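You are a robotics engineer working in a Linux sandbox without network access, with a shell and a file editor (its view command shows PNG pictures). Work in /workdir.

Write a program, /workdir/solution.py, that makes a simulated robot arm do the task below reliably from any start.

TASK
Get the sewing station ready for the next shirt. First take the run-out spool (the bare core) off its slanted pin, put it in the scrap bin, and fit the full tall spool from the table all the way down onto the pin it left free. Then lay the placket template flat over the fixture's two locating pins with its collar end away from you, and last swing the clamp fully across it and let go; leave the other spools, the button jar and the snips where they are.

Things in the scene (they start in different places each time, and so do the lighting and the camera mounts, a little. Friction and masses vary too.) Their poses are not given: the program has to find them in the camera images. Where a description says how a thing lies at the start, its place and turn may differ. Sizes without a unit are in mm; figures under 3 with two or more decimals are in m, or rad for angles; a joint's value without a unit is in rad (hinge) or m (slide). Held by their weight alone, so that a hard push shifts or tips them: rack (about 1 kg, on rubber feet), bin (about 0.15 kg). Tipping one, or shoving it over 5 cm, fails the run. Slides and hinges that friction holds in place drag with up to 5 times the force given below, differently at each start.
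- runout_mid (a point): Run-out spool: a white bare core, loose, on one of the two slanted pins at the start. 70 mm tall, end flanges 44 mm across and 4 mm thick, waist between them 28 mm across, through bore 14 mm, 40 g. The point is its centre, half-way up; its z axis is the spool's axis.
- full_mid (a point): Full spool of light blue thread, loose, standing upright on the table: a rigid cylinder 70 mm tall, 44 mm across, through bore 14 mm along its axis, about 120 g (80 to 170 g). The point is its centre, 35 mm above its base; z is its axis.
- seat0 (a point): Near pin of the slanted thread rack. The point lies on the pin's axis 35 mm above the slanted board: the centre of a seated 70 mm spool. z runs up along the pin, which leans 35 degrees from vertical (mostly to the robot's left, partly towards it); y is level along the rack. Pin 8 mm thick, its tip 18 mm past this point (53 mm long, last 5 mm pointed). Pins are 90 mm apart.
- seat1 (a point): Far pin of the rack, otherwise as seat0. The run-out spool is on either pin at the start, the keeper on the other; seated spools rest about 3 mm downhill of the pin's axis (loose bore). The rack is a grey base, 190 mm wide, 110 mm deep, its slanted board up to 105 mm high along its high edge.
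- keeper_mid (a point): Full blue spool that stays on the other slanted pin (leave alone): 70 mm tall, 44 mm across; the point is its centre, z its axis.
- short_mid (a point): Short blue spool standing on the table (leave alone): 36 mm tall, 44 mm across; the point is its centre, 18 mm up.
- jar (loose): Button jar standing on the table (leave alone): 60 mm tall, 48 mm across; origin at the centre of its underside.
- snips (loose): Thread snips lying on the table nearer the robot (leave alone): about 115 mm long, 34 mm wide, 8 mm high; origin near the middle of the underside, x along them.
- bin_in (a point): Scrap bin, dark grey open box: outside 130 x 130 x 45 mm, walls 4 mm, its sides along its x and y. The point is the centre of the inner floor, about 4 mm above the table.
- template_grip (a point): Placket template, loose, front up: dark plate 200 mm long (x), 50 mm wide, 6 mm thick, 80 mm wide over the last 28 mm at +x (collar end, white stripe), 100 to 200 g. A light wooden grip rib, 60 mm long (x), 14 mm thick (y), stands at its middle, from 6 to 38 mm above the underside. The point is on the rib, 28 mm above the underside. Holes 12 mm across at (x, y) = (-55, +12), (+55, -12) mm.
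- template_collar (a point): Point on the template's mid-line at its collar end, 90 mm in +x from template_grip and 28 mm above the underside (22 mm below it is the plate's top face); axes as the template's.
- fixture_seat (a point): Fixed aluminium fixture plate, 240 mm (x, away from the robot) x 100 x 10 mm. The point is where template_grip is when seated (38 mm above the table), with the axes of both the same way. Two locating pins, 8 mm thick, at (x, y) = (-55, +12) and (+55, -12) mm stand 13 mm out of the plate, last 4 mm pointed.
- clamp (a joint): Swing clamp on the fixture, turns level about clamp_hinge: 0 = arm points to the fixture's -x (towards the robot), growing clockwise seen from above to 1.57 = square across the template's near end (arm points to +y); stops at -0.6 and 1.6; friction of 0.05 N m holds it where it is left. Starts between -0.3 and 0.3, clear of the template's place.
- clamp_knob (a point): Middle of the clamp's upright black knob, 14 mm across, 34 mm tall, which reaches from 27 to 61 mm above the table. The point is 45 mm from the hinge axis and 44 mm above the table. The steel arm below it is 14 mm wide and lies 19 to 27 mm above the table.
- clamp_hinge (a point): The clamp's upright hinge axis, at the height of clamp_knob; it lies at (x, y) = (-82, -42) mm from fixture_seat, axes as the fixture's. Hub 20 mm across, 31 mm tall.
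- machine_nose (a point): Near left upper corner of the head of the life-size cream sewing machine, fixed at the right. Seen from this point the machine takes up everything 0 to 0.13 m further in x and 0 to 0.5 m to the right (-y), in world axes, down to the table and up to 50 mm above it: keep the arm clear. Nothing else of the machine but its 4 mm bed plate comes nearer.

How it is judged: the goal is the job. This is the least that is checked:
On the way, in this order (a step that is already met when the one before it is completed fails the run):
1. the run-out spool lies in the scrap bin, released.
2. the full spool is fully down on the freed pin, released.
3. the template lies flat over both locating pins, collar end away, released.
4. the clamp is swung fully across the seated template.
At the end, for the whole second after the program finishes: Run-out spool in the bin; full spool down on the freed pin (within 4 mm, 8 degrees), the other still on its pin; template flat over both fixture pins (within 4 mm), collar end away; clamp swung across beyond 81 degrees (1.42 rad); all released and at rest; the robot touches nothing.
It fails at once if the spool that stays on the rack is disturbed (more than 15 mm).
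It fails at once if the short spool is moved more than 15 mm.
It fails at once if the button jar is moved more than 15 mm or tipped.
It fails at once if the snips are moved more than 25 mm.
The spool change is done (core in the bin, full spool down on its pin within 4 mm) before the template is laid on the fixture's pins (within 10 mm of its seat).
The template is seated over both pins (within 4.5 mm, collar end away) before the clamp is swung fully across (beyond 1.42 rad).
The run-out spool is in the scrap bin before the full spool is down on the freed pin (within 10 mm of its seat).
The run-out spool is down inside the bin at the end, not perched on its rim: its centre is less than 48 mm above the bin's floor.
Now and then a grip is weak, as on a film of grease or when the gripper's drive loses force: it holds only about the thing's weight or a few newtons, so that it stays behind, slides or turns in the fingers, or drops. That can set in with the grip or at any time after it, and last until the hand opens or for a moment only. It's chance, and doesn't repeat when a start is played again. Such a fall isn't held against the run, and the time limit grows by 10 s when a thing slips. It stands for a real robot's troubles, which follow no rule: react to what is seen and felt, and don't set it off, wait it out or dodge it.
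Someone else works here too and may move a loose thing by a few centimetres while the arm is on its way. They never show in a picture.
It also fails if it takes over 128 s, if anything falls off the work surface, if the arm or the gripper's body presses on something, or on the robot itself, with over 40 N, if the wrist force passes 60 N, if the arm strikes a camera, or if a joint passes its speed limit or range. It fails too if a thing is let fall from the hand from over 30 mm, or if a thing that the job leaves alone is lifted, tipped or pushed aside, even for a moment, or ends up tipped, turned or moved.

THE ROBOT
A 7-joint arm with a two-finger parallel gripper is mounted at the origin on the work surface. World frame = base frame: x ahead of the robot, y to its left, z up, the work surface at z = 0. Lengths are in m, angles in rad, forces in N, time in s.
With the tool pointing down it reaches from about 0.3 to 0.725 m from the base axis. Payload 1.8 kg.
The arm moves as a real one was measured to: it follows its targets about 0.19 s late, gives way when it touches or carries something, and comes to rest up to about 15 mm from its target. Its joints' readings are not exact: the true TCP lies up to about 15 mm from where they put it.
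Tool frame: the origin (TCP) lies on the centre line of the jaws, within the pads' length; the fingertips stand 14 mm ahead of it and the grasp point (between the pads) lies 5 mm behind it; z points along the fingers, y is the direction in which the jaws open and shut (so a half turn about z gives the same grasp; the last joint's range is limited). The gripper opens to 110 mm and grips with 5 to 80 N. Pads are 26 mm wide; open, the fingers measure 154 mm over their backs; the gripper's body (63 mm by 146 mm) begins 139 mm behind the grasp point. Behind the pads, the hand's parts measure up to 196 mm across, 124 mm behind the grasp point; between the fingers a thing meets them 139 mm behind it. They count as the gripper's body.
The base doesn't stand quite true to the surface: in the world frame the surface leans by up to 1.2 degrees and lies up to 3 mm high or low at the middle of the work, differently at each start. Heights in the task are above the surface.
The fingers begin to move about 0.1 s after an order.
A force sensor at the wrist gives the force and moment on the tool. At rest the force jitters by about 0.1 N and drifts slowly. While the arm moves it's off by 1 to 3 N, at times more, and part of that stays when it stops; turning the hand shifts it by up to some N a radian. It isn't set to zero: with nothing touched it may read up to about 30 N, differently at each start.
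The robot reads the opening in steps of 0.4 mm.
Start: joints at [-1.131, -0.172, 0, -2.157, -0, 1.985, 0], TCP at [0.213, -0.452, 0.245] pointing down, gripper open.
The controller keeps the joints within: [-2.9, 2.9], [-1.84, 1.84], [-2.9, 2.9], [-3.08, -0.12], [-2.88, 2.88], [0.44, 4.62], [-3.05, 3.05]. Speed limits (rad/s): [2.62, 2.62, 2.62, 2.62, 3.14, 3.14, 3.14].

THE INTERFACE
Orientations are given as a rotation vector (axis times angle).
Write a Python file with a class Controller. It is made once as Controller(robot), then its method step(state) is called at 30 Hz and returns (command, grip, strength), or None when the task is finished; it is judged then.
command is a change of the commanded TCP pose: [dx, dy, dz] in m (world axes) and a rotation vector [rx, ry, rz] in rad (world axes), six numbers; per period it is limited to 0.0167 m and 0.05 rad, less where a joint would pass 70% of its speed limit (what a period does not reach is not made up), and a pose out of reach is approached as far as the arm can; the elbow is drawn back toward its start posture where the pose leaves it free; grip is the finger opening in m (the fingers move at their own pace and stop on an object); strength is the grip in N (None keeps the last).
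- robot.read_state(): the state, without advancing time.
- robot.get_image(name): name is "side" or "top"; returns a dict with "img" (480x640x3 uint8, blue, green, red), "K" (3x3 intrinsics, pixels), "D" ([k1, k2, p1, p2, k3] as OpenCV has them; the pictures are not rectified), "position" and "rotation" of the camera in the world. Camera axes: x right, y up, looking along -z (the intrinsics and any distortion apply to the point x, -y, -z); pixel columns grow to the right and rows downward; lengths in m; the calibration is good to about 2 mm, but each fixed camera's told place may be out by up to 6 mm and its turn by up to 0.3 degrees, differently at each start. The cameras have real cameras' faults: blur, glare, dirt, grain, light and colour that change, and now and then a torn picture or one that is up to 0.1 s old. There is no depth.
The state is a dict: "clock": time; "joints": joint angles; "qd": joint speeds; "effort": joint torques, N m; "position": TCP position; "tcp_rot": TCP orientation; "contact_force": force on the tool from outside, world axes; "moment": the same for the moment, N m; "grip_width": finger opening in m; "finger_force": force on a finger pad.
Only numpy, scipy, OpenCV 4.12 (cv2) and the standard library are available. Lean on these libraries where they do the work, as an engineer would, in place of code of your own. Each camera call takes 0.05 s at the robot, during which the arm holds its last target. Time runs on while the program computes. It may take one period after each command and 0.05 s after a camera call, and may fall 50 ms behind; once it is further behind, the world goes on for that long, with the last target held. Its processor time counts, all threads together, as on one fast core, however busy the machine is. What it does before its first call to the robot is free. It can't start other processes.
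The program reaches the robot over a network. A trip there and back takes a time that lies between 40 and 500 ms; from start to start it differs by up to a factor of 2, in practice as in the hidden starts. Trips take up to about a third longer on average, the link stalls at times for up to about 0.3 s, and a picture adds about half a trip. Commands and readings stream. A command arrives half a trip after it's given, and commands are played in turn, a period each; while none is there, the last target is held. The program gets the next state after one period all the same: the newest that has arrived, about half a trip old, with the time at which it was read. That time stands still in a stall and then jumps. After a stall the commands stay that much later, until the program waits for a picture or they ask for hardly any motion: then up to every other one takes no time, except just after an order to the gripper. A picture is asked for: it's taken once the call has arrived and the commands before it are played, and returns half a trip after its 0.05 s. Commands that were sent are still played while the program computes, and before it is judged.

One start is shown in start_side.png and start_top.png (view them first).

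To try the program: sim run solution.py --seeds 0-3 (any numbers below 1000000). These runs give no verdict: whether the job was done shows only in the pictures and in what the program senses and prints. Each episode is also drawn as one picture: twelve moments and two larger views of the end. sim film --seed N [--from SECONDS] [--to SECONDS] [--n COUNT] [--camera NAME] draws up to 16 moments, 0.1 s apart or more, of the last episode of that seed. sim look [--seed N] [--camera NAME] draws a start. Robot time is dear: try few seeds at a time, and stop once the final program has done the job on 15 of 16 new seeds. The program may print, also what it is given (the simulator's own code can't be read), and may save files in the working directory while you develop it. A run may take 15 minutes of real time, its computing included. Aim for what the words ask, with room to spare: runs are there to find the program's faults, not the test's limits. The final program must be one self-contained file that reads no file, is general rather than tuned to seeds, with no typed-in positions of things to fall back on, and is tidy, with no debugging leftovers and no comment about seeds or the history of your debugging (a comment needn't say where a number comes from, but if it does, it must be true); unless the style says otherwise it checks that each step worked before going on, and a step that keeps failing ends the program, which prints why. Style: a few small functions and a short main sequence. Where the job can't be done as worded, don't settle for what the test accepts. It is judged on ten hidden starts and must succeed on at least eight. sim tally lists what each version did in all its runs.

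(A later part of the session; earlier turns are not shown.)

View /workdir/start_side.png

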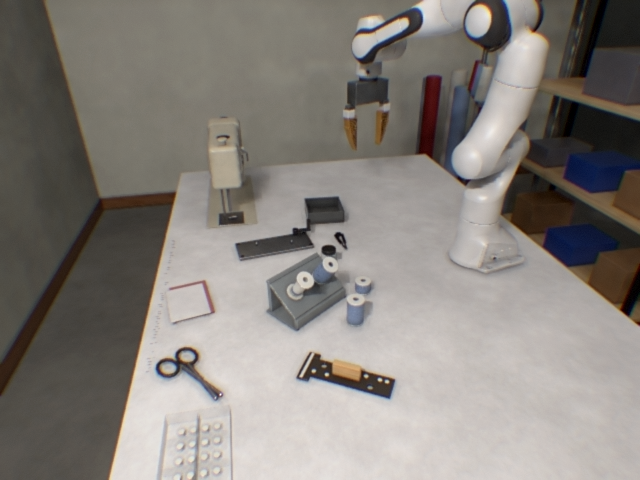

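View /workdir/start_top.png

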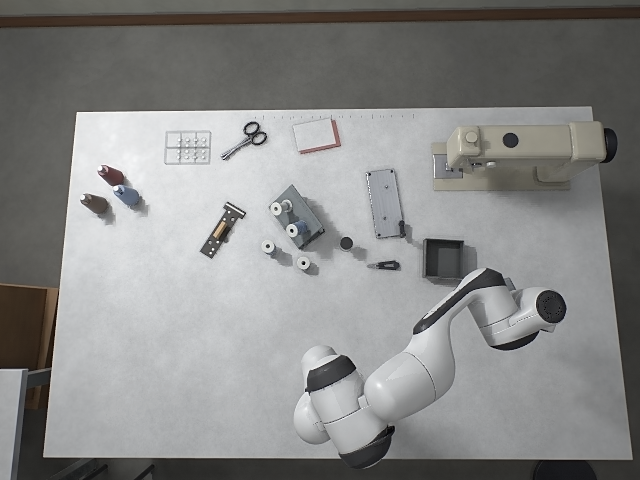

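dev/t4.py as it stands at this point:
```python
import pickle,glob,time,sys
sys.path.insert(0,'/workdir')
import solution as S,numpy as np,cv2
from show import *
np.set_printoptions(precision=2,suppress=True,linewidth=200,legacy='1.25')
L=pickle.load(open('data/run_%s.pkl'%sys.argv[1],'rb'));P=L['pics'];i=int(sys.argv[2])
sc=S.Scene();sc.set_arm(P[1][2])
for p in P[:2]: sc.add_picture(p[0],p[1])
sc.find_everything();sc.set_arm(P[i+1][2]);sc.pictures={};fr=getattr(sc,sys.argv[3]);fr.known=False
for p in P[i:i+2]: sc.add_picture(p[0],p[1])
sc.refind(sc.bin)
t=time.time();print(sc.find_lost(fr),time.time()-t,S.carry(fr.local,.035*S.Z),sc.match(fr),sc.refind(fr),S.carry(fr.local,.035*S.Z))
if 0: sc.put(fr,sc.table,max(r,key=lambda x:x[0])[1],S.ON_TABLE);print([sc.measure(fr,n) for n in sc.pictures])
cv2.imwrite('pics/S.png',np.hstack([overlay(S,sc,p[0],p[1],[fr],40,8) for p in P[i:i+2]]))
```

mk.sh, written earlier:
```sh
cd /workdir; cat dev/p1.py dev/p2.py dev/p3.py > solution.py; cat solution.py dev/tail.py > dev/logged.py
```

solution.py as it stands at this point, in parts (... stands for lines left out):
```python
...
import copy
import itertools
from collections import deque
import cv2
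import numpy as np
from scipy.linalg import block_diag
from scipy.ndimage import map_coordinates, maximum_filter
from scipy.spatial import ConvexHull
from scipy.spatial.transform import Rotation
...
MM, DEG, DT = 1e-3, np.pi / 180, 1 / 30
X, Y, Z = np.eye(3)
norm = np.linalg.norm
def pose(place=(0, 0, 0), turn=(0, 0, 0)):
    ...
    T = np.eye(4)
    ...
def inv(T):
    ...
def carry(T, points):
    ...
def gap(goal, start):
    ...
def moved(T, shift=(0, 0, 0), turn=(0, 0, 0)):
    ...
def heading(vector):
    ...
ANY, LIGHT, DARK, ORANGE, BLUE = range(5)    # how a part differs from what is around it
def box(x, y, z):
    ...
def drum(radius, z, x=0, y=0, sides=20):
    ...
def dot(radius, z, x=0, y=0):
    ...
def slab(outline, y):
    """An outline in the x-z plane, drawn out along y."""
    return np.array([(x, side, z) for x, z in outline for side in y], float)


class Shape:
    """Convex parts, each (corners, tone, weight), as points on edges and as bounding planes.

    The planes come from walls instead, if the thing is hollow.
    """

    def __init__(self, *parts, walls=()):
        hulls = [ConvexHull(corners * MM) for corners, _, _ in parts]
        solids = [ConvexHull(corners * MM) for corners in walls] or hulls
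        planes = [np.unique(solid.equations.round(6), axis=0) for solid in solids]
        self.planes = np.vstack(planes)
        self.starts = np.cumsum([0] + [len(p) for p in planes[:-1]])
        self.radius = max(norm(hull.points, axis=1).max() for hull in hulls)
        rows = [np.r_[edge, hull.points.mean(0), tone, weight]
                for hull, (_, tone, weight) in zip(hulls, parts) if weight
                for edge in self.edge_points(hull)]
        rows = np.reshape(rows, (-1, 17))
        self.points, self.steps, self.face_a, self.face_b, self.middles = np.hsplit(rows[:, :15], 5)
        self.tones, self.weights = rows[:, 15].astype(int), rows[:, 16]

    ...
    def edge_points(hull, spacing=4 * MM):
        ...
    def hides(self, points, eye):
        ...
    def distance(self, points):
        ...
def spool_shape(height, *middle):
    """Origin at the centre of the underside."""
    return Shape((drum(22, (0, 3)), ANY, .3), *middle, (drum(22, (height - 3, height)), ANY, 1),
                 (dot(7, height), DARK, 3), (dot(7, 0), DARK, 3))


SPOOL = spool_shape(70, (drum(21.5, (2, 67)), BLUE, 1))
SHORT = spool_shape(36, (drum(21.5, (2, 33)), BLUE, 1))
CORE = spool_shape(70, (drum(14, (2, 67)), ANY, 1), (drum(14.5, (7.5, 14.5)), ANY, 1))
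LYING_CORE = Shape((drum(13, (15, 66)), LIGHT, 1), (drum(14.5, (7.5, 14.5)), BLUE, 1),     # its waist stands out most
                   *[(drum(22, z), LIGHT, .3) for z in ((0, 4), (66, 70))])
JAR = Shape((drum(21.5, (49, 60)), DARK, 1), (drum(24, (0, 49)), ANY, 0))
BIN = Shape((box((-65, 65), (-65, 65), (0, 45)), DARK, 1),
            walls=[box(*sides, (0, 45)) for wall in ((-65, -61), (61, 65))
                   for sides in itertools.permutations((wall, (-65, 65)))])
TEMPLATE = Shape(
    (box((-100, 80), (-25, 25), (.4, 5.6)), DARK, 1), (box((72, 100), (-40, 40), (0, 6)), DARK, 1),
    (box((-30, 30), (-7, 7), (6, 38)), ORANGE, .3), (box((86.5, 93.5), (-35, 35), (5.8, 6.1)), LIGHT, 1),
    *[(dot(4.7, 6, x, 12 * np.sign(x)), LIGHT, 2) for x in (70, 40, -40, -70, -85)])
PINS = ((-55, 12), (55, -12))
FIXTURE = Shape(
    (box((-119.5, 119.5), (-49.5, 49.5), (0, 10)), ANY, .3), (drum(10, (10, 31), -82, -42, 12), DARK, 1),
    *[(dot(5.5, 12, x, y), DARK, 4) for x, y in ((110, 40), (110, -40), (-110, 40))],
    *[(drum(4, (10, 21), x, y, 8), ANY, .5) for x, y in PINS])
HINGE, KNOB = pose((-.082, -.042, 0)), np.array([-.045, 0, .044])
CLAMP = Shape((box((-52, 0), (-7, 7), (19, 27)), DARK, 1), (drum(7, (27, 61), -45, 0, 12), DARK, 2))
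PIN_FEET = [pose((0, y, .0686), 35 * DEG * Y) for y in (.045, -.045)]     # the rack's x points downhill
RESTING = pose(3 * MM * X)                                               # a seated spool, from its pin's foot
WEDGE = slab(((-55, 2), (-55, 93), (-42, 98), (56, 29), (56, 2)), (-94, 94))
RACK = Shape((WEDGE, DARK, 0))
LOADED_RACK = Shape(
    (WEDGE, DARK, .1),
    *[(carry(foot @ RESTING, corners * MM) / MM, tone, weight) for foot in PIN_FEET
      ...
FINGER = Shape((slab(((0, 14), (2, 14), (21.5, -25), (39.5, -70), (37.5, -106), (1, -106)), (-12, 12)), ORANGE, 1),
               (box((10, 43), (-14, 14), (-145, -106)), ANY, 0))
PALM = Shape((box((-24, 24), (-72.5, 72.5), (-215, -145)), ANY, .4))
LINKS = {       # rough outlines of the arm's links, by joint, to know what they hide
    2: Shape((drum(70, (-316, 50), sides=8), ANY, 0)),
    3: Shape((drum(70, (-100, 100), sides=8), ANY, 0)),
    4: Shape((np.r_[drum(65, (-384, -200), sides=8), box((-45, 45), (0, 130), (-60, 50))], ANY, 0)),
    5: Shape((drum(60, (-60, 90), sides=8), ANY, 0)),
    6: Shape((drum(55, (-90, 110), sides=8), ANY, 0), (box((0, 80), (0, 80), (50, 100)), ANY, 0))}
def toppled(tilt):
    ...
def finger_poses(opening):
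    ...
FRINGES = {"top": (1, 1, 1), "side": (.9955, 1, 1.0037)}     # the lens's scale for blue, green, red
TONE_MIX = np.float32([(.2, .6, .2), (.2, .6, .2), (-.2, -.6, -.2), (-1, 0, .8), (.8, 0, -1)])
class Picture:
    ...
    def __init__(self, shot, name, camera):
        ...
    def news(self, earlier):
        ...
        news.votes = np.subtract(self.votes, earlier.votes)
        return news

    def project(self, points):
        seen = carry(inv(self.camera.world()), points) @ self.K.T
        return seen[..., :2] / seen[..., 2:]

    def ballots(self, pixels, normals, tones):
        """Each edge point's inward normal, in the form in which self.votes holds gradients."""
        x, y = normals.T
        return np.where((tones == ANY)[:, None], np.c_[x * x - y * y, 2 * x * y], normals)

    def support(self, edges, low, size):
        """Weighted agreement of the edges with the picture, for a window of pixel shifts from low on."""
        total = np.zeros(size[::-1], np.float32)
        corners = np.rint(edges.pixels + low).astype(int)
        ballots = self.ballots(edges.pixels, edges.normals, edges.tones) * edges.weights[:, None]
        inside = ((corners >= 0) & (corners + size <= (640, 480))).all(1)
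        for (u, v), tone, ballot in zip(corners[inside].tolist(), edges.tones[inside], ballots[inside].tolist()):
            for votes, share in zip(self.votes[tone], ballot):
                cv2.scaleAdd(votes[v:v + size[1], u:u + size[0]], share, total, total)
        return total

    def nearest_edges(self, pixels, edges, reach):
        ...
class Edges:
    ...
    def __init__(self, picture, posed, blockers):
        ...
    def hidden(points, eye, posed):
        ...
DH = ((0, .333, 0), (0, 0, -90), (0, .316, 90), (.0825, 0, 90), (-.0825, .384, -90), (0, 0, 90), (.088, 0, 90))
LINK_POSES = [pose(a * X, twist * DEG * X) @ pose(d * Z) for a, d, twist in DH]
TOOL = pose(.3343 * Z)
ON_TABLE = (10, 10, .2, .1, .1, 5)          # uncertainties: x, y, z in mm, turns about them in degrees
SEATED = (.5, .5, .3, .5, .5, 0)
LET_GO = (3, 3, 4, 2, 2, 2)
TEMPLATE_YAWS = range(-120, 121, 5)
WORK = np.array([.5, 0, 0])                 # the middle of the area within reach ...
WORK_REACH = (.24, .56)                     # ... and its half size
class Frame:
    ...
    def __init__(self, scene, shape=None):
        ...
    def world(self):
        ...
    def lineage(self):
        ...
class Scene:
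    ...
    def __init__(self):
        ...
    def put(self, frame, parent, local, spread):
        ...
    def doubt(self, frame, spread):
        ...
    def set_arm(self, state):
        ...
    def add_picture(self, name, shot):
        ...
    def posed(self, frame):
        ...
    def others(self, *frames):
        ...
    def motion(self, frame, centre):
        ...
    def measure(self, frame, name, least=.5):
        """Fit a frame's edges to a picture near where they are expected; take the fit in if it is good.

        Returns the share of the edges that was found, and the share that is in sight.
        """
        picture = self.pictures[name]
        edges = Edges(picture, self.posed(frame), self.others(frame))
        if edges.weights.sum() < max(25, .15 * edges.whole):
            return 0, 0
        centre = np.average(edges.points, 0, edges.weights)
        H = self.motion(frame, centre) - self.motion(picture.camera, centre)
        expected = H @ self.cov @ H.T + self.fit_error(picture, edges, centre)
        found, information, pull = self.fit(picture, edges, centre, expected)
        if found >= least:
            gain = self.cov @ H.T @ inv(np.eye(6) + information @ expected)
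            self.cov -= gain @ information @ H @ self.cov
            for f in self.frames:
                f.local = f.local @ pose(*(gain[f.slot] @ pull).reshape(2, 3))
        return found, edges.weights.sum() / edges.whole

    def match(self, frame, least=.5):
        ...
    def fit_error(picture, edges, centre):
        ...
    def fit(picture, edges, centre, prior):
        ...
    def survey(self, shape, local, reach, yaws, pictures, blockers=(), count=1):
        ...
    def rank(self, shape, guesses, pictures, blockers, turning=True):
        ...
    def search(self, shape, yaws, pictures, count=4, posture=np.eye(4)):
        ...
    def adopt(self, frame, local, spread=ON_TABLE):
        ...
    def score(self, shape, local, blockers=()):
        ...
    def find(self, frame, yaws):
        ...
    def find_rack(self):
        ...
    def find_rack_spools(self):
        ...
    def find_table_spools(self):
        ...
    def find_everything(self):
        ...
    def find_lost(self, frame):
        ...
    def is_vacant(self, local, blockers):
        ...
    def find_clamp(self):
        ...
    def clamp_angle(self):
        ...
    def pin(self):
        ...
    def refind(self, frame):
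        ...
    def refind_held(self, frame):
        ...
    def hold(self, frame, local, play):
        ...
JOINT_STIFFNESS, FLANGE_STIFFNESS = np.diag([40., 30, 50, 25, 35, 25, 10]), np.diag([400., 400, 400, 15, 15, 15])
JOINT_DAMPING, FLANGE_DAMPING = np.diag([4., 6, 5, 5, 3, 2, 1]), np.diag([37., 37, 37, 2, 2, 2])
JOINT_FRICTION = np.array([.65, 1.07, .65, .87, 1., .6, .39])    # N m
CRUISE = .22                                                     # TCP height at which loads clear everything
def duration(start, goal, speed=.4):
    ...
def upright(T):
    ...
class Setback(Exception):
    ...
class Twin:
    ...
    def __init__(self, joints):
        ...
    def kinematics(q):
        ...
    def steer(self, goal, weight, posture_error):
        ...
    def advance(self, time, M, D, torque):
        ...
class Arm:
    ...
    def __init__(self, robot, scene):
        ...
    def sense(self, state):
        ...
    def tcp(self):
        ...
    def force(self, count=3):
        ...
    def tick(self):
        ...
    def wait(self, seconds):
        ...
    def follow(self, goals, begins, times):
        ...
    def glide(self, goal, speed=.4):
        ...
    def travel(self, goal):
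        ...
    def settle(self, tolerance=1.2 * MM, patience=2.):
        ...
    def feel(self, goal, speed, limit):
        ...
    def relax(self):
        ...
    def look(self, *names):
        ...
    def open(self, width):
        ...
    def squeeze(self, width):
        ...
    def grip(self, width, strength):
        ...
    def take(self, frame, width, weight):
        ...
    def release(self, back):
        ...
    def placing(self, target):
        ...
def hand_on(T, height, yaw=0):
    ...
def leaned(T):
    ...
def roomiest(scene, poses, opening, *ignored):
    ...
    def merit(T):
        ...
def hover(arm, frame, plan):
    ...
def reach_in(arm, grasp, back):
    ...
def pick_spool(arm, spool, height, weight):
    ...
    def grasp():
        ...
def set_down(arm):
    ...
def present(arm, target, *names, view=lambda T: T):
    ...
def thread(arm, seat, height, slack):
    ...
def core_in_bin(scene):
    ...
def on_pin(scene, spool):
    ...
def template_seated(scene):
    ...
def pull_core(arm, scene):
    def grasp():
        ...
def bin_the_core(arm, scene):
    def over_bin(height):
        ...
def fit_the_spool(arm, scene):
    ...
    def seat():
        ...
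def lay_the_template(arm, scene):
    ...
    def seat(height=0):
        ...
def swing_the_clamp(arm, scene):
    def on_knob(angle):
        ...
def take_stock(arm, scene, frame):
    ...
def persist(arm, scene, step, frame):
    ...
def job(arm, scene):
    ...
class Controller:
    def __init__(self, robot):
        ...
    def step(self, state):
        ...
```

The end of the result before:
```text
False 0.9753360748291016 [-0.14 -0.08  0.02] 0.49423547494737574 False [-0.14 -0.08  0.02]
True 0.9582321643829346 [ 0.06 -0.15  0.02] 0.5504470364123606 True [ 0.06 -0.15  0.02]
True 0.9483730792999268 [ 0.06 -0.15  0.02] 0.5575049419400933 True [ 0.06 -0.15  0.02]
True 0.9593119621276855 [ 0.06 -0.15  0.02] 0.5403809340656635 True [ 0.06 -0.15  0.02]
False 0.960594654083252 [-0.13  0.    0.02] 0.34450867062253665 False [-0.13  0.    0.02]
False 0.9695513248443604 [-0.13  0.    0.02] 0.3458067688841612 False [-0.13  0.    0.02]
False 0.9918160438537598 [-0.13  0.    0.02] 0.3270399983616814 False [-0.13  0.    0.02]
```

```bash
cd /workdir && export OMP_NUM_THREADS=1 && python3 - <<'E'
s=open('dev/p1.py').read()
s=s.replace("""    The planes come from walls instead, if the thing is hollow.
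""","""    The planes come from walls instead, if the thing is hollow. Clarity is the share of the edges that tends to show.
""")
s=s.replace("""    def __init__(self, *parts, walls=()):
""","""    def __init__(self, *parts, walls=(), clarity=1):
        self.clarity = clarity
""")
s=s.replace("for z in ((0, 4), (66, 70))])","for z in ((0, 4), (66, 70))], clarity=.65)")
open('dev/p1.py','w').write(s)
s=open('dev/p2.py').read()
s=s.replace("""        if found >= least:
""","""        found /= frame.shape.clarity
        if found >= least:
""")
open('dev/p2.py','w').write(s)
E
sh dev/mk.sh; awk 'length>120' solution.py; python3 dev/t4.py 5256 4 core; for t in 1704 5055; do for i in 4 6 8; do python3 dev/t4.py $t $i core; done; done
(cat dev/logged.py; echo "WHAT='core'"; echo "WHEN=lambda s,a: a.aim[1,3]<-.05"; cat dev/inject.py) > dev/inj_a.py; sim run dev/inj_a.py --seeds 20,21
```

```text
True 1.0424566268920898 [-0.14 -0.08  0.02] 0.7632171677749764 True [-0.14 -0.08  0.02]
True 1.010167121887207 [ 0.06 -0.15  0.03] 0.824758822158762 True [ 0.06 -0.15  0.03]
True 1.0419609546661377 [ 0.06 -0.15  0.03] 0.8428252536831127 True [ 0.06 -0.15  0.03]
True 1.0195026397705078 [ 0.06 -0.15  0.03] 0.8033333585449084 True [ 0.06 -0.15  0.03]
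False 1.0684571266174316 [-0.13  0.    0.02] 0.48861177391308996 False [-0.13  0.    0.02]
True 0.9593734741210938 [-0.13  0.01  0.02] 0.538936727841867 True [-0.13  0.01  0.02]
False 0.9802274703979492 [-0.13  0.01  0.02] 0.51477409409795 True [-0.13  0.01  0.02]
seed 20: ran (78.13 s, 3.76 s of it while the program computed)
  peaks (forces smoothed over 0.04 s; joint_speed as a share of its limit): {'wrist_N': 15.63, 'joint_speed': 0.48}; upsets: ['bin was moved 26 mm at 11.6 s']
  printed:
    10.4 INJECT [0.49 0.07 0.22]
    11.3 bin_the_core: it slipped out of the fingers
    76.6 Done.
    tag 1704
seed 21: ran (89.35 s, 3.39 s of it while the program computed)
  peaks (forces smoothed over 0.04 s; joint_speed as a share of its limit): {'wrist_N': 17.23, 'joint_speed': 0.5}
  printed:
    12.5 INJECT [0.49 0.16 0.22]
    13.6 bin_the_core: it slipped out of the fingers
    87.7 Done.
    tag 7259
seed 20 drawn, picture: /workdir/pics/film_79_20.png
seed 21 drawn, picture: /workdir/pics/film_79_21.png
2 run
```

```bash
cd /workdir && cat > dev/ends.py <<'E'
import sys,glob,cv2,numpy as np
R=[]
for s in sys.argv[1:]:
    f=max(glob.glob('pics/film_*_%s.png'%s),key=lambda p:int(p.split('_')[1]))
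    im=cv2.imread(f)[675:]
    a=cv2.resize(im[110:310,150:480],None,fx=1.9,fy=1.9,interpolation=cv2.INTER_CUBIC)
    b=cv2.resize(im[170:400,740:1040],(496,380),interpolation=cv2.INTER_CUBIC)
    r=np.hstack([a,b]);cv2.putText(r,s,(5,25),0,.9,(0,255,255),2);R.append(r)
cv2.imwrite('pics/E.png',np.vstack(R))
E
python3 dev/ends.py 20 21; sim tally | tail -4
```

```text
version 14, dev/inj_c.py: 1 runs, on seeds 19; peak wrist force 20 N, highest fall 39 mm, largest shift of a thing to be left alone 0 mm
version 15, dev/inj_a.py: 2 runs, on seeds 14,20; peak wrist force 16 N, highest fall 130 mm, largest shift of a thing to be left alone 0 mm
version 16, dev/inj_a.py: 2 runs, on seeds 20-21; peak wrist force 17 N, highest fall 117 mm, largest shift of a thing to be left alone 11 mm
The program as it stands hasn't run.
```

View /workdir/pics/E.png

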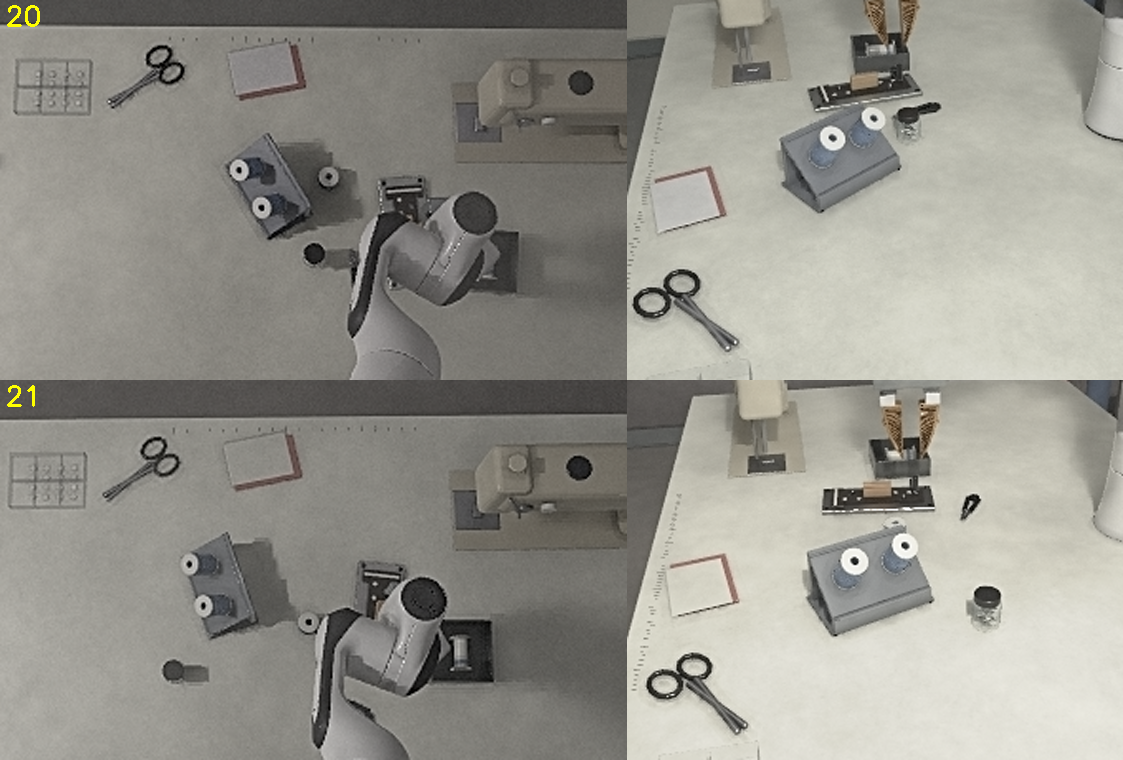

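```bash
cd /workdir && python3 - <<'E'
import pickle,cv2,numpy as np
V=[]
for tag in ('1704','7259'):
    L=pickle.load(open('data/run_%s.pkl'%tag,'rb'));P=L['pics']
    T=[p for p in P if p[0]=='top'];print([round(p[2]['clock'],1) for p in T])
    V.append(np.hstack([cv2.resize(p[1]['img'][150:300,220:420],None,fx=2,fy=2,interpolation=cv2.INTER_CUBIC) for p in [T[0],T[2],T[3],T[-1]]]))
cv2.imwrite('pics/D.png',np.vstack(V))
E
```

```text
[0.3, 5.8, 14.6, 41.9, 48.6, 58.6, 66.6]
[0.4, 6.7, 17.4, 25.0, 50.2, 56.9, 68.0, 76.7]
```

View /workdir/pics/D.png

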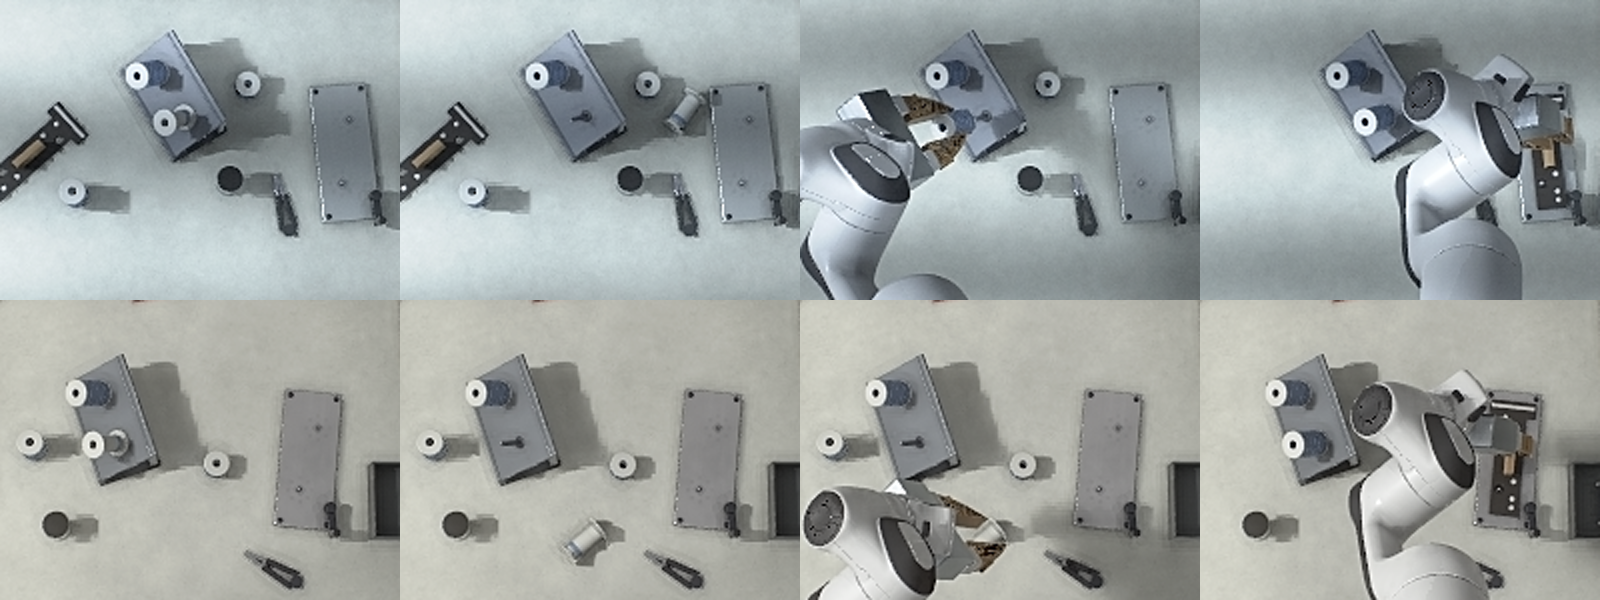

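```bash
cd /workdir && export OMP_NUM_THREADS=1 && python3 - <<'E'
s=open('dev/p1.py').read()
old=s[s.index("    def ballots("):s.index("    def support(")]
s=s.replace(old,"")
s=s.replace("""        ballots = self.ballots(edges.pixels, edges.normals, edges.tones) * edges.weights[:, None]
""","""        x, y = edges.normals.T      # put into the form in which self.votes holds gradients
        ballots = np.where(edges.tones == ANY, (x * x - y * y, 2 * x * y), (x, y)).T * edges.weights[:, None]
""")
open('dev/p1.py','w').write(s)
E
sh dev/mk.sh; awk 'length>120' solution.py; python3 -m pyflakes solution.py 2>&1 | head; python3 dev/t4.py 1704 4 core; grep -n -i "seed\|debug\|open(" solution.py; md5sum solution.py; sim run solution.py --seeds 200-203 && python3 dev/ends.py 200 201 202 203
```

```text
True 1.0685124397277832 [ 0.06 -0.15  0.03] 0.7596379907399107 True [ 0.06 -0.15  0.03]
769:    def open(self, width):
799:            yield from self.open(wide)
823:        yield from self.open(self.opening or self.state["grip_width"] + .024)
5cb2bc8de396d8d9fc1258e374aaed46  solution.py
seed 200: ran (64.33 s, 2.02 s of it while the program computed)
  peaks (forces smoothed over 0.04 s; joint_speed as a share of its limit): {'wrist_N': 14.29, 'joint_speed': 0.48}
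  printed:
    Done.
seed 201: ran (62.86 s, 1.75 s of it while the program computed)
  peaks (forces smoothed over 0.04 s; joint_speed as a share of its limit): {'wrist_N': 14.26, 'joint_speed': 0.49}
  printed:
    Done.
seed 202: ran (67.32 s, 2.02 s of it while the program computed)
  peaks (forces smoothed over 0.04 s; joint_speed as a share of its limit): {'wrist_N': 15.6, 'joint_speed': 0.5}
  printed:
    Done.
seed 203: ran (69.53 s, 1.95 s of it while the program computed)
  peaks (forces smoothed over 0.04 s; joint_speed as a share of its limit): {'wrist_N': 14.67, 'joint_speed': 0.46}; upsets: ['bin was moved 23 mm at 13.3 s']
  printed:
    Done.
seed 200 drawn, picture: /workdir/pics/film_83_200.png
seed 201 drawn, picture: /workdir/pics/film_83_201.png
seed 202 drawn, picture: /workdir/pics/film_83_202.png
seed 203 drawn, picture: /workdir/pics/film_83_203.png
4 run
```

View /workdir/pics/E.png

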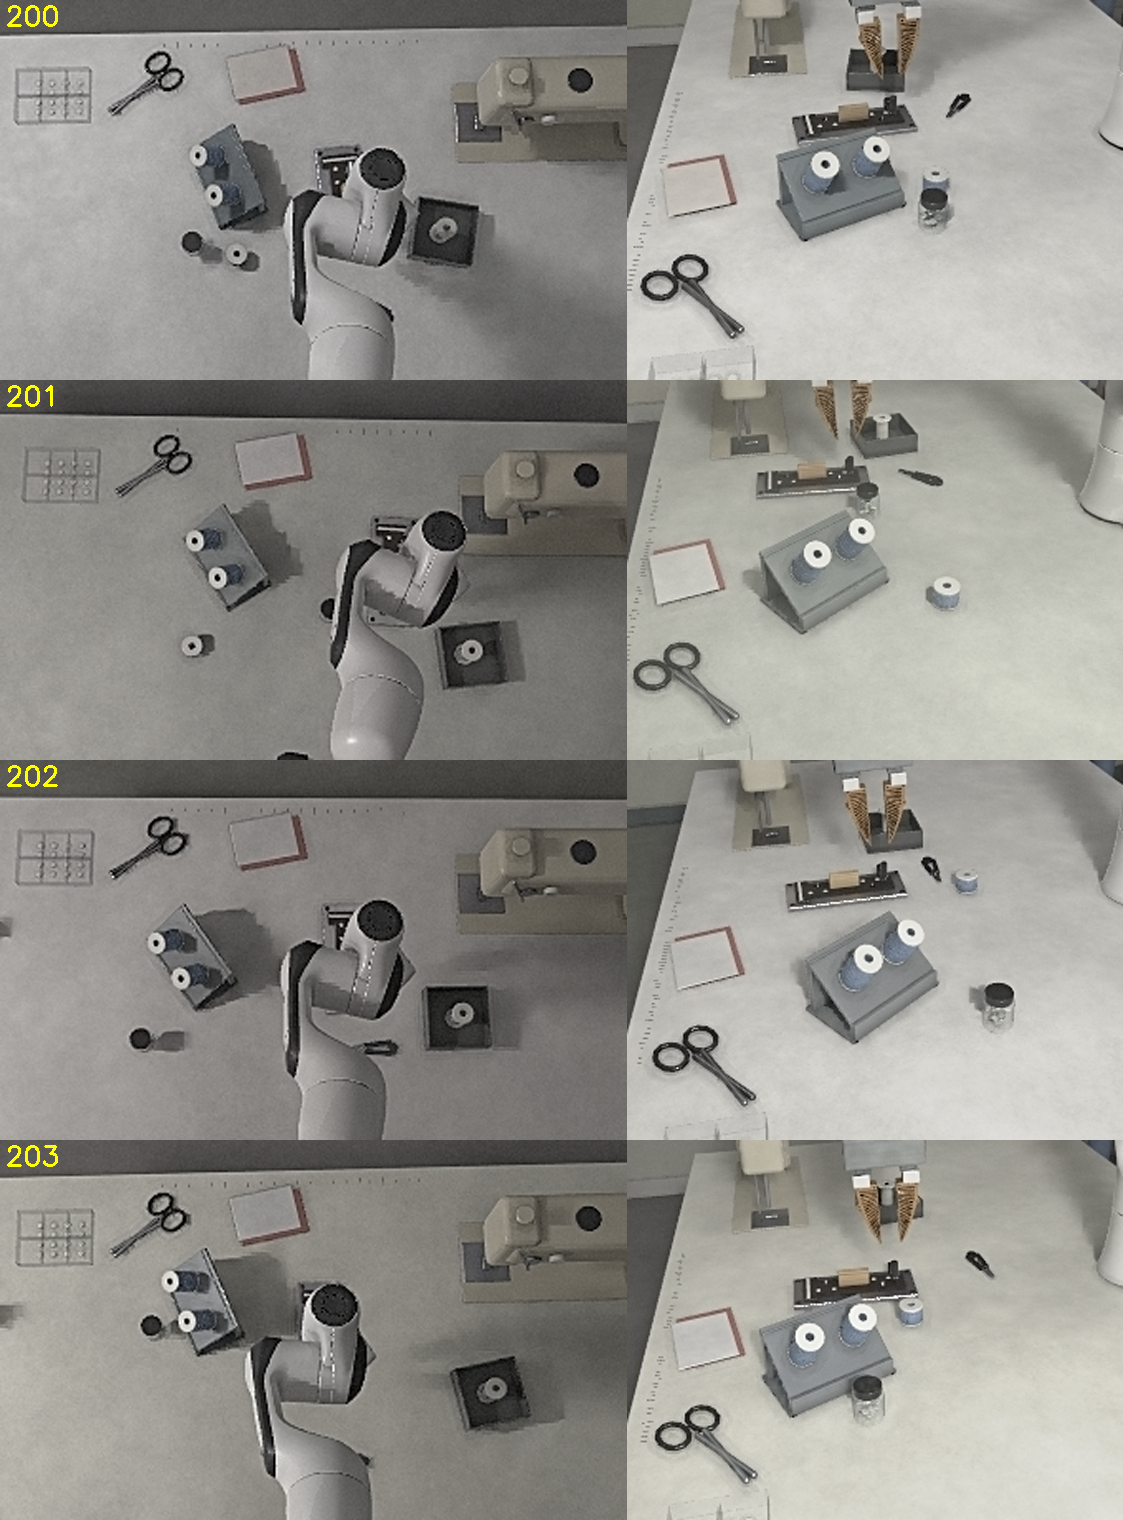

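```bash
cd /workdir && sim run solution.py --seeds 204-207 && python3 dev/ends.py 204 205 206 207
```

```text
seed 204: ran (67.87 s, 1.95 s of it while the program computed)
  peaks (forces smoothed over 0.04 s; joint_speed as a share of its limit): {'wrist_N': 15.63, 'joint_speed': 0.48}
  printed:
    Done.
seed 205: ran (67.33 s, 2.21 s of it while the program computed)
  peaks (forces smoothed over 0.04 s; joint_speed as a share of its limit): {'wrist_N': 15.3, 'joint_speed': 0.48}; upsets: ['bin was moved 21 mm at 13.5 s']
  printed:
    Done.
seed 206: ran (67.85 s, 1.97 s of it while the program computed)
  peaks (forces smoothed over 0.04 s; joint_speed as a share of its limit): {'wrist_N': 14.22, 'joint_speed': 0.49}; upsets: ['bin was moved 22 mm at 13.4 s']
  printed:
    Done.
seed 207: ran (68.1 s, 2.09 s of it while the program computed)
  peaks (forces smoothed over 0.04 s; joint_speed as a share of its limit): {'wrist_N': 15.03, 'joint_speed': 0.48}; upsets: ['bin was moved 16 mm at 12.9 s']
  printed:
    Done.
seed 204 drawn, picture: /workdir/pics/film_87_204.png
seed 205 drawn, picture: /workdir/pics/film_87_205.png
seed 206 drawn, picture: /workdir/pics/film_87_206.png
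seed 207 drawn, picture: /workdir/pics/film_87_207.png
4 run
```

View /workdir/pics/E.png

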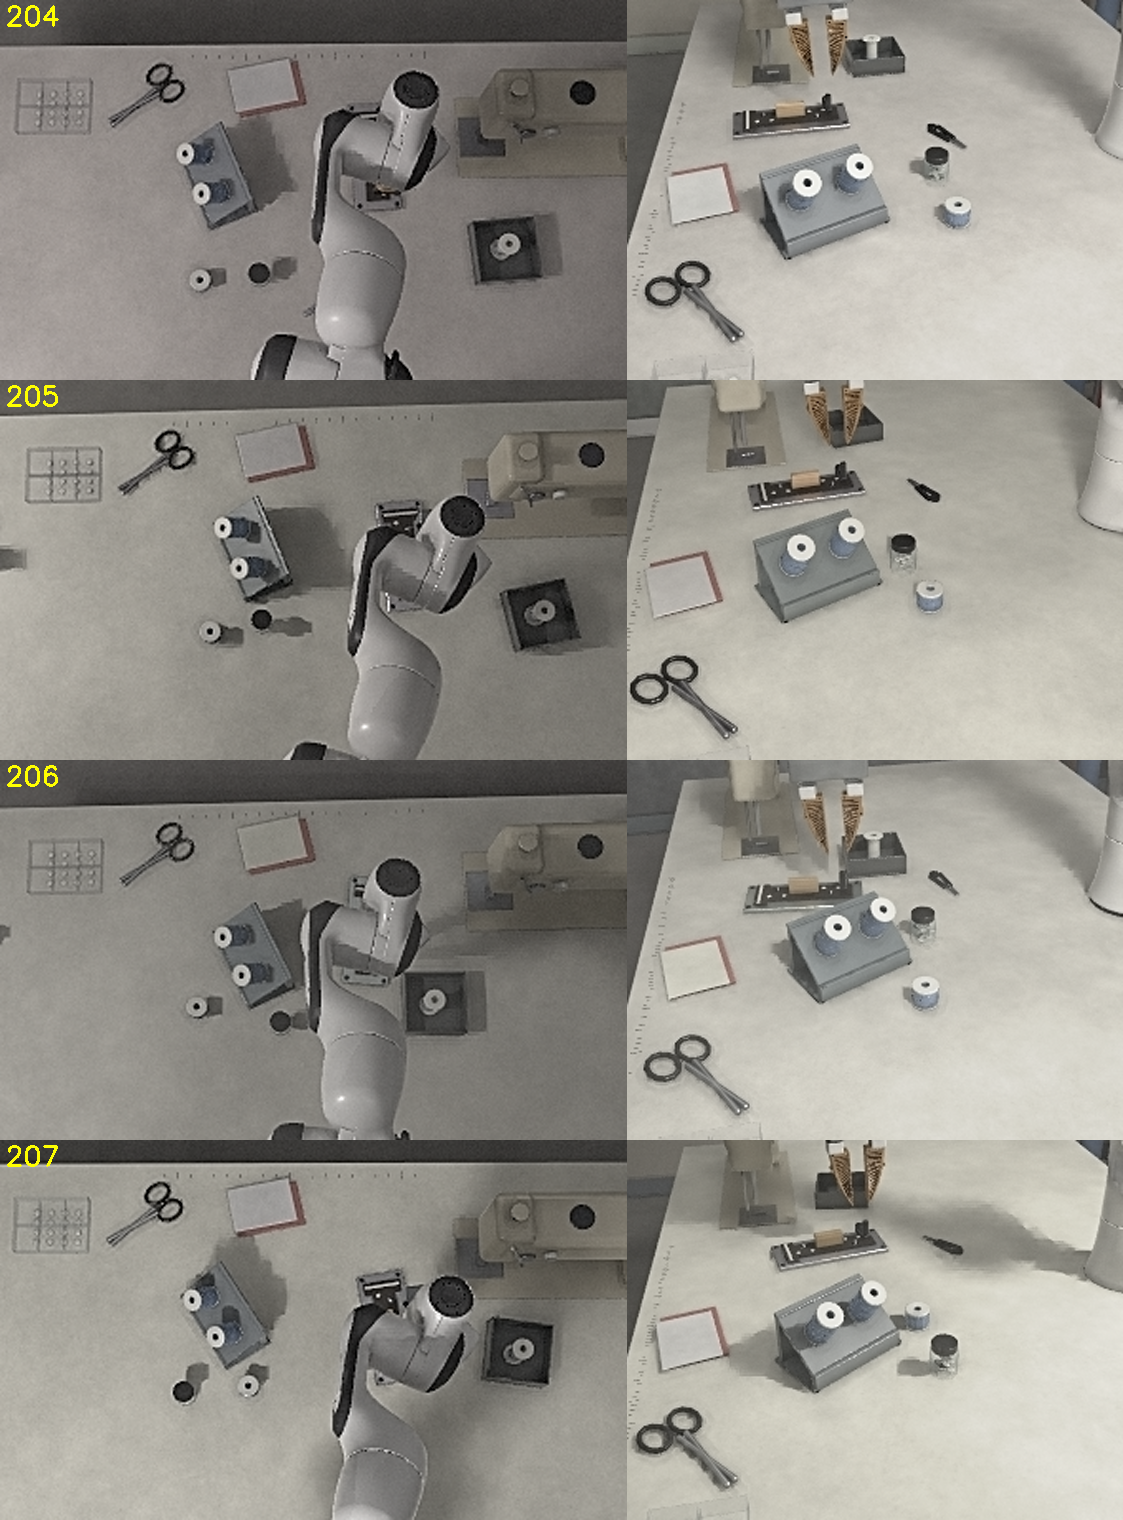

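```bash
cd /workdir && sim run solution.py --seeds 208-211 && python3 dev/ends.py 208 209 210 211
```

```text
seed 208: ran (70.35 s, 1.81 s of it while the program computed)
  peaks (forces smoothed over 0.04 s; joint_speed as a share of its limit): {'wrist_N': 15.98, 'joint_speed': 0.48}
  printed:
    Done.
seed 209: ran (67.53 s, 1.98 s of it while the program computed)
  peaks (forces smoothed over 0.04 s; joint_speed as a share of its limit): {'wrist_N': 14.43, 'joint_speed': 0.5}
  printed:
    Done.
seed 210: ran (79.41 s, 1.88 s of it while the program computed)
  peaks (forces smoothed over 0.04 s; joint_speed as a share of its limit): {'wrist_N': 16.08, 'joint_speed': 0.49}; upsets: ['bin was moved 23 mm at 14.6 s']
  printed:
    The grip is weak; gripping again.
    Done.
seed 211: ran (65.53 s, 2.35 s of it while the program computed)
  peaks (forces smoothed over 0.04 s; joint_speed as a share of its limit): {'wrist_N': 13.72, 'joint_speed': 0.48}; upsets: ['bin was moved 22 mm at 13.2 s']
  printed:
    Done.
seed 208 drawn, picture: /workdir/pics/film_91_208.png
seed 209 drawn, picture: /workdir/pics/film_91_209.png
seed 210 drawn, picture: /workdir/pics/film_91_210.png
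seed 211 drawn, picture: /workdir/pics/film_91_211.png
4 run
```

View /workdir/pics/E.png

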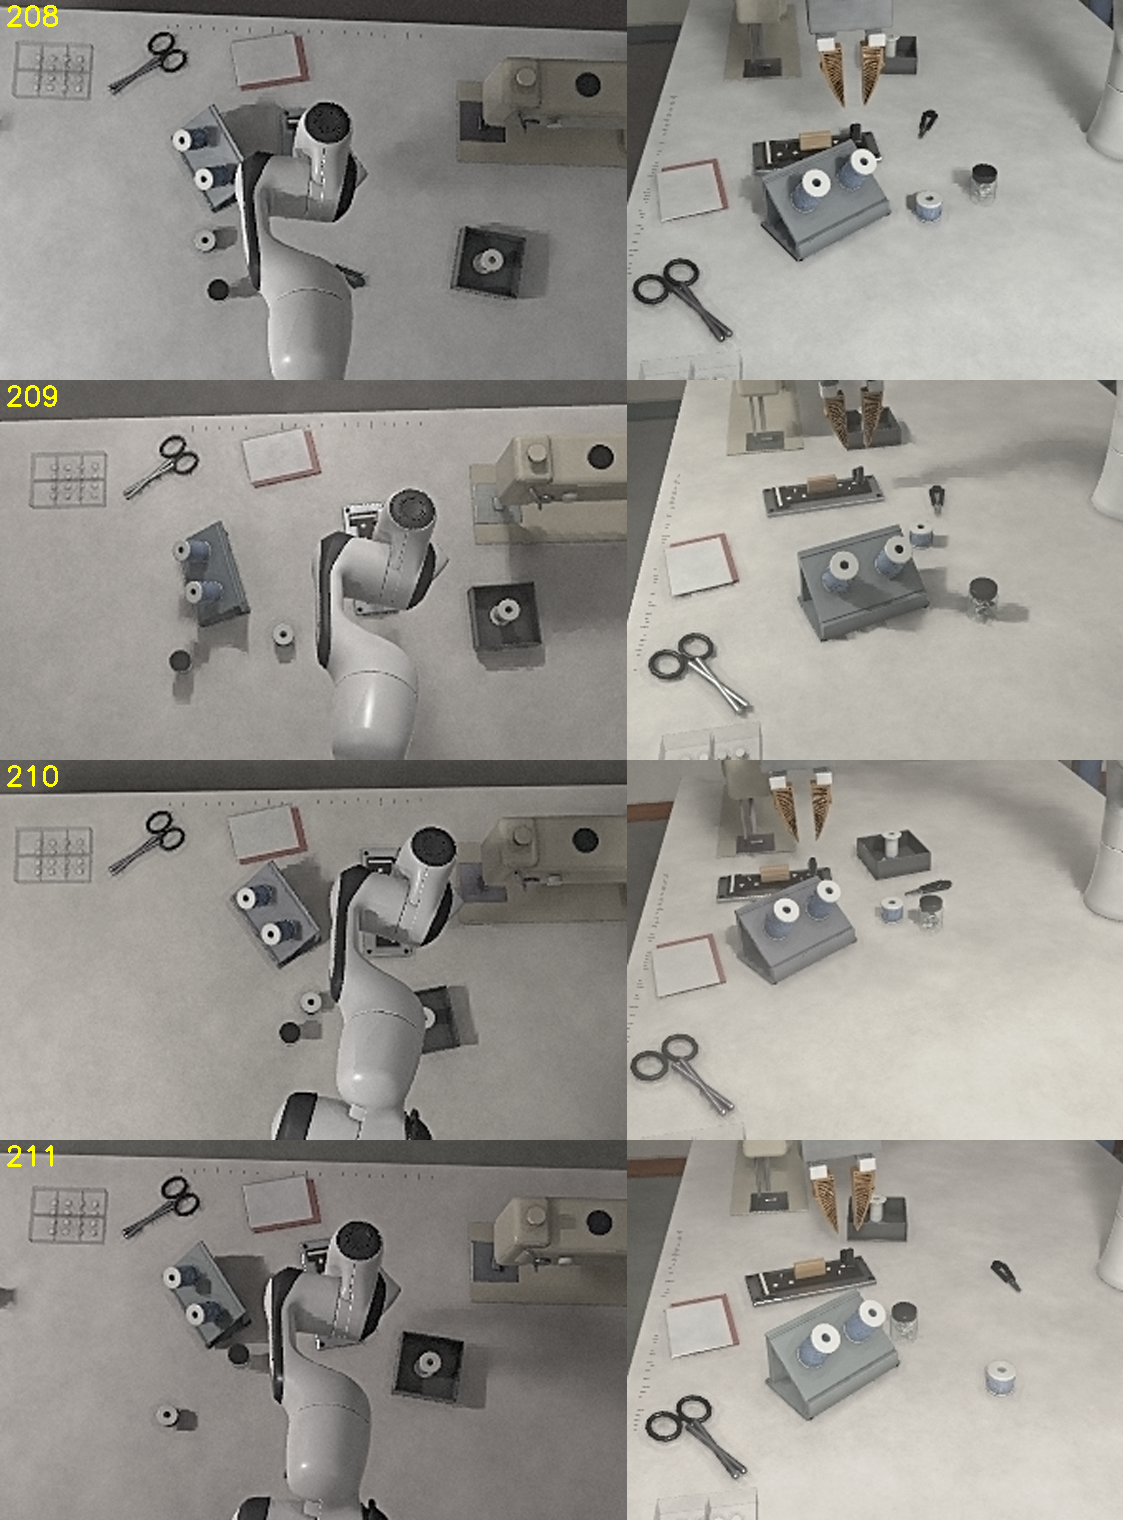

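```bash
cd /workdir && sim run solution.py --seeds 212-215 && python3 dev/ends.py 212 213 214 215; sim tally | tail -4; md5sum solution.py; wc -l solution.py
```

```text
seed 212: ran (69.65 s, 2.03 s of it while the program computed)
  peaks (forces smoothed over 0.04 s; joint_speed as a share of its limit): {'wrist_N': 16.48, 'joint_speed': 0.46}
  printed:
    Done.
seed 213: ran (67.9 s, 1.91 s of it while the program computed)
  peaks (forces smoothed over 0.04 s; joint_speed as a share of its limit): {'wrist_N': 14.83, 'joint_speed': 0.49}
  printed:
    Done.
seed 214: ran (65.71 s, 2.04 s of it while the program computed)
  peaks (forces smoothed over 0.04 s; joint_speed as a share of its limit): {'wrist_N': 15.59, 'joint_speed': 0.49}; upsets: ['bin was moved 24 mm at 12.3 s']
  printed:
    Done.
seed 215: ran (65.05 s, 2.11 s of it while the program computed)
  peaks (forces smoothed over 0.04 s; joint_speed as a share of its limit): {'wrist_N': 15.0, 'joint_speed': 0.49}; upsets: ['bin was moved 25 mm at 12.0 s']
  printed:
    Done.
seed 212 drawn, picture: /workdir/pics/film_95_212.png
seed 213 drawn, picture: /workdir/pics/film_95_213.png
seed 214 drawn, picture: /workdir/pics/film_95_214.png
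seed 215 drawn, picture: /workdir/pics/film_95_215.png
4 run
version 14, dev/inj_c.py: 1 runs, on seeds 19; peak wrist force 20 N, highest fall 39 mm, largest shift of a thing to be left alone 0 mm
version 15, dev/inj_a.py: 2 runs, on seeds 14,20; peak wrist force 16 N, highest fall 130 mm, largest shift of a thing to be left alone 0 mm
version 16, dev/inj_a.py: 2 runs, on seeds 20-21; peak wrist force 17 N, highest fall 117 mm, largest shift of a thing to be left alone 11 mm
version 17, solution.py as it stands: 16 runs, on seeds 200-215; peak wrist force 16 N, highest fall 2 mm, largest shift of a thing to be left alone 1 mm
5cb2bc8de396d8d9fc1258e374aaed46  solution.py
1138 solution.py
```

View /workdir/pics/E.png

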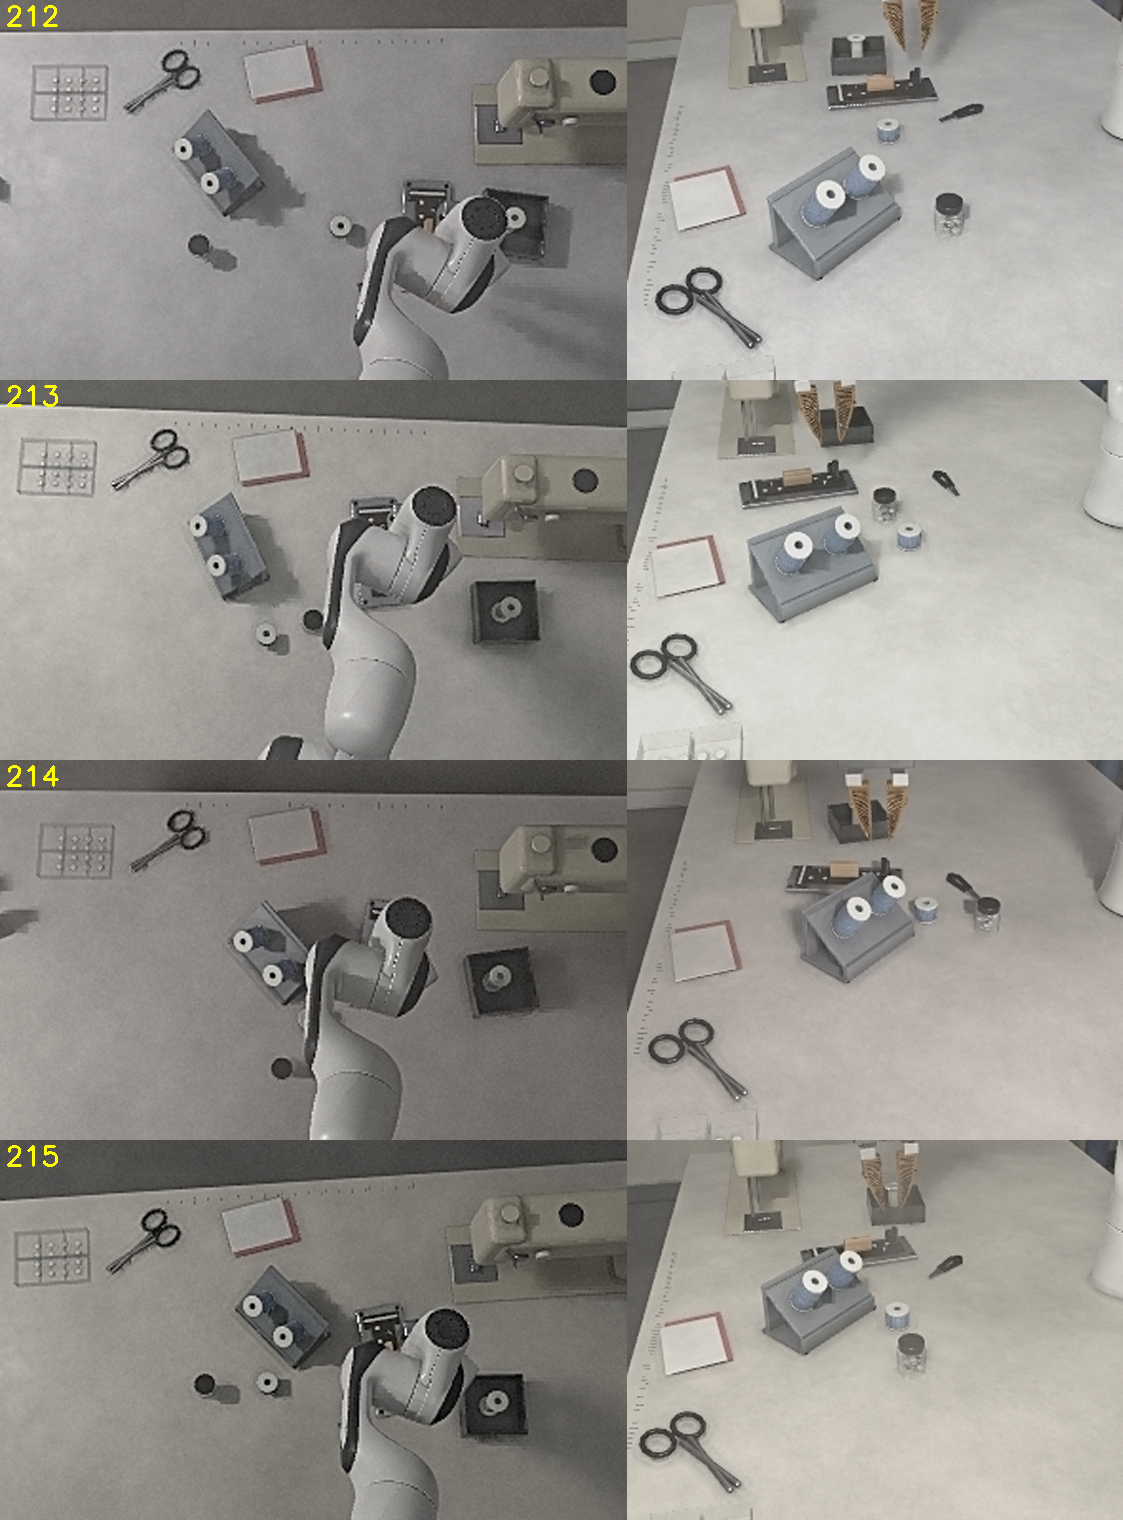

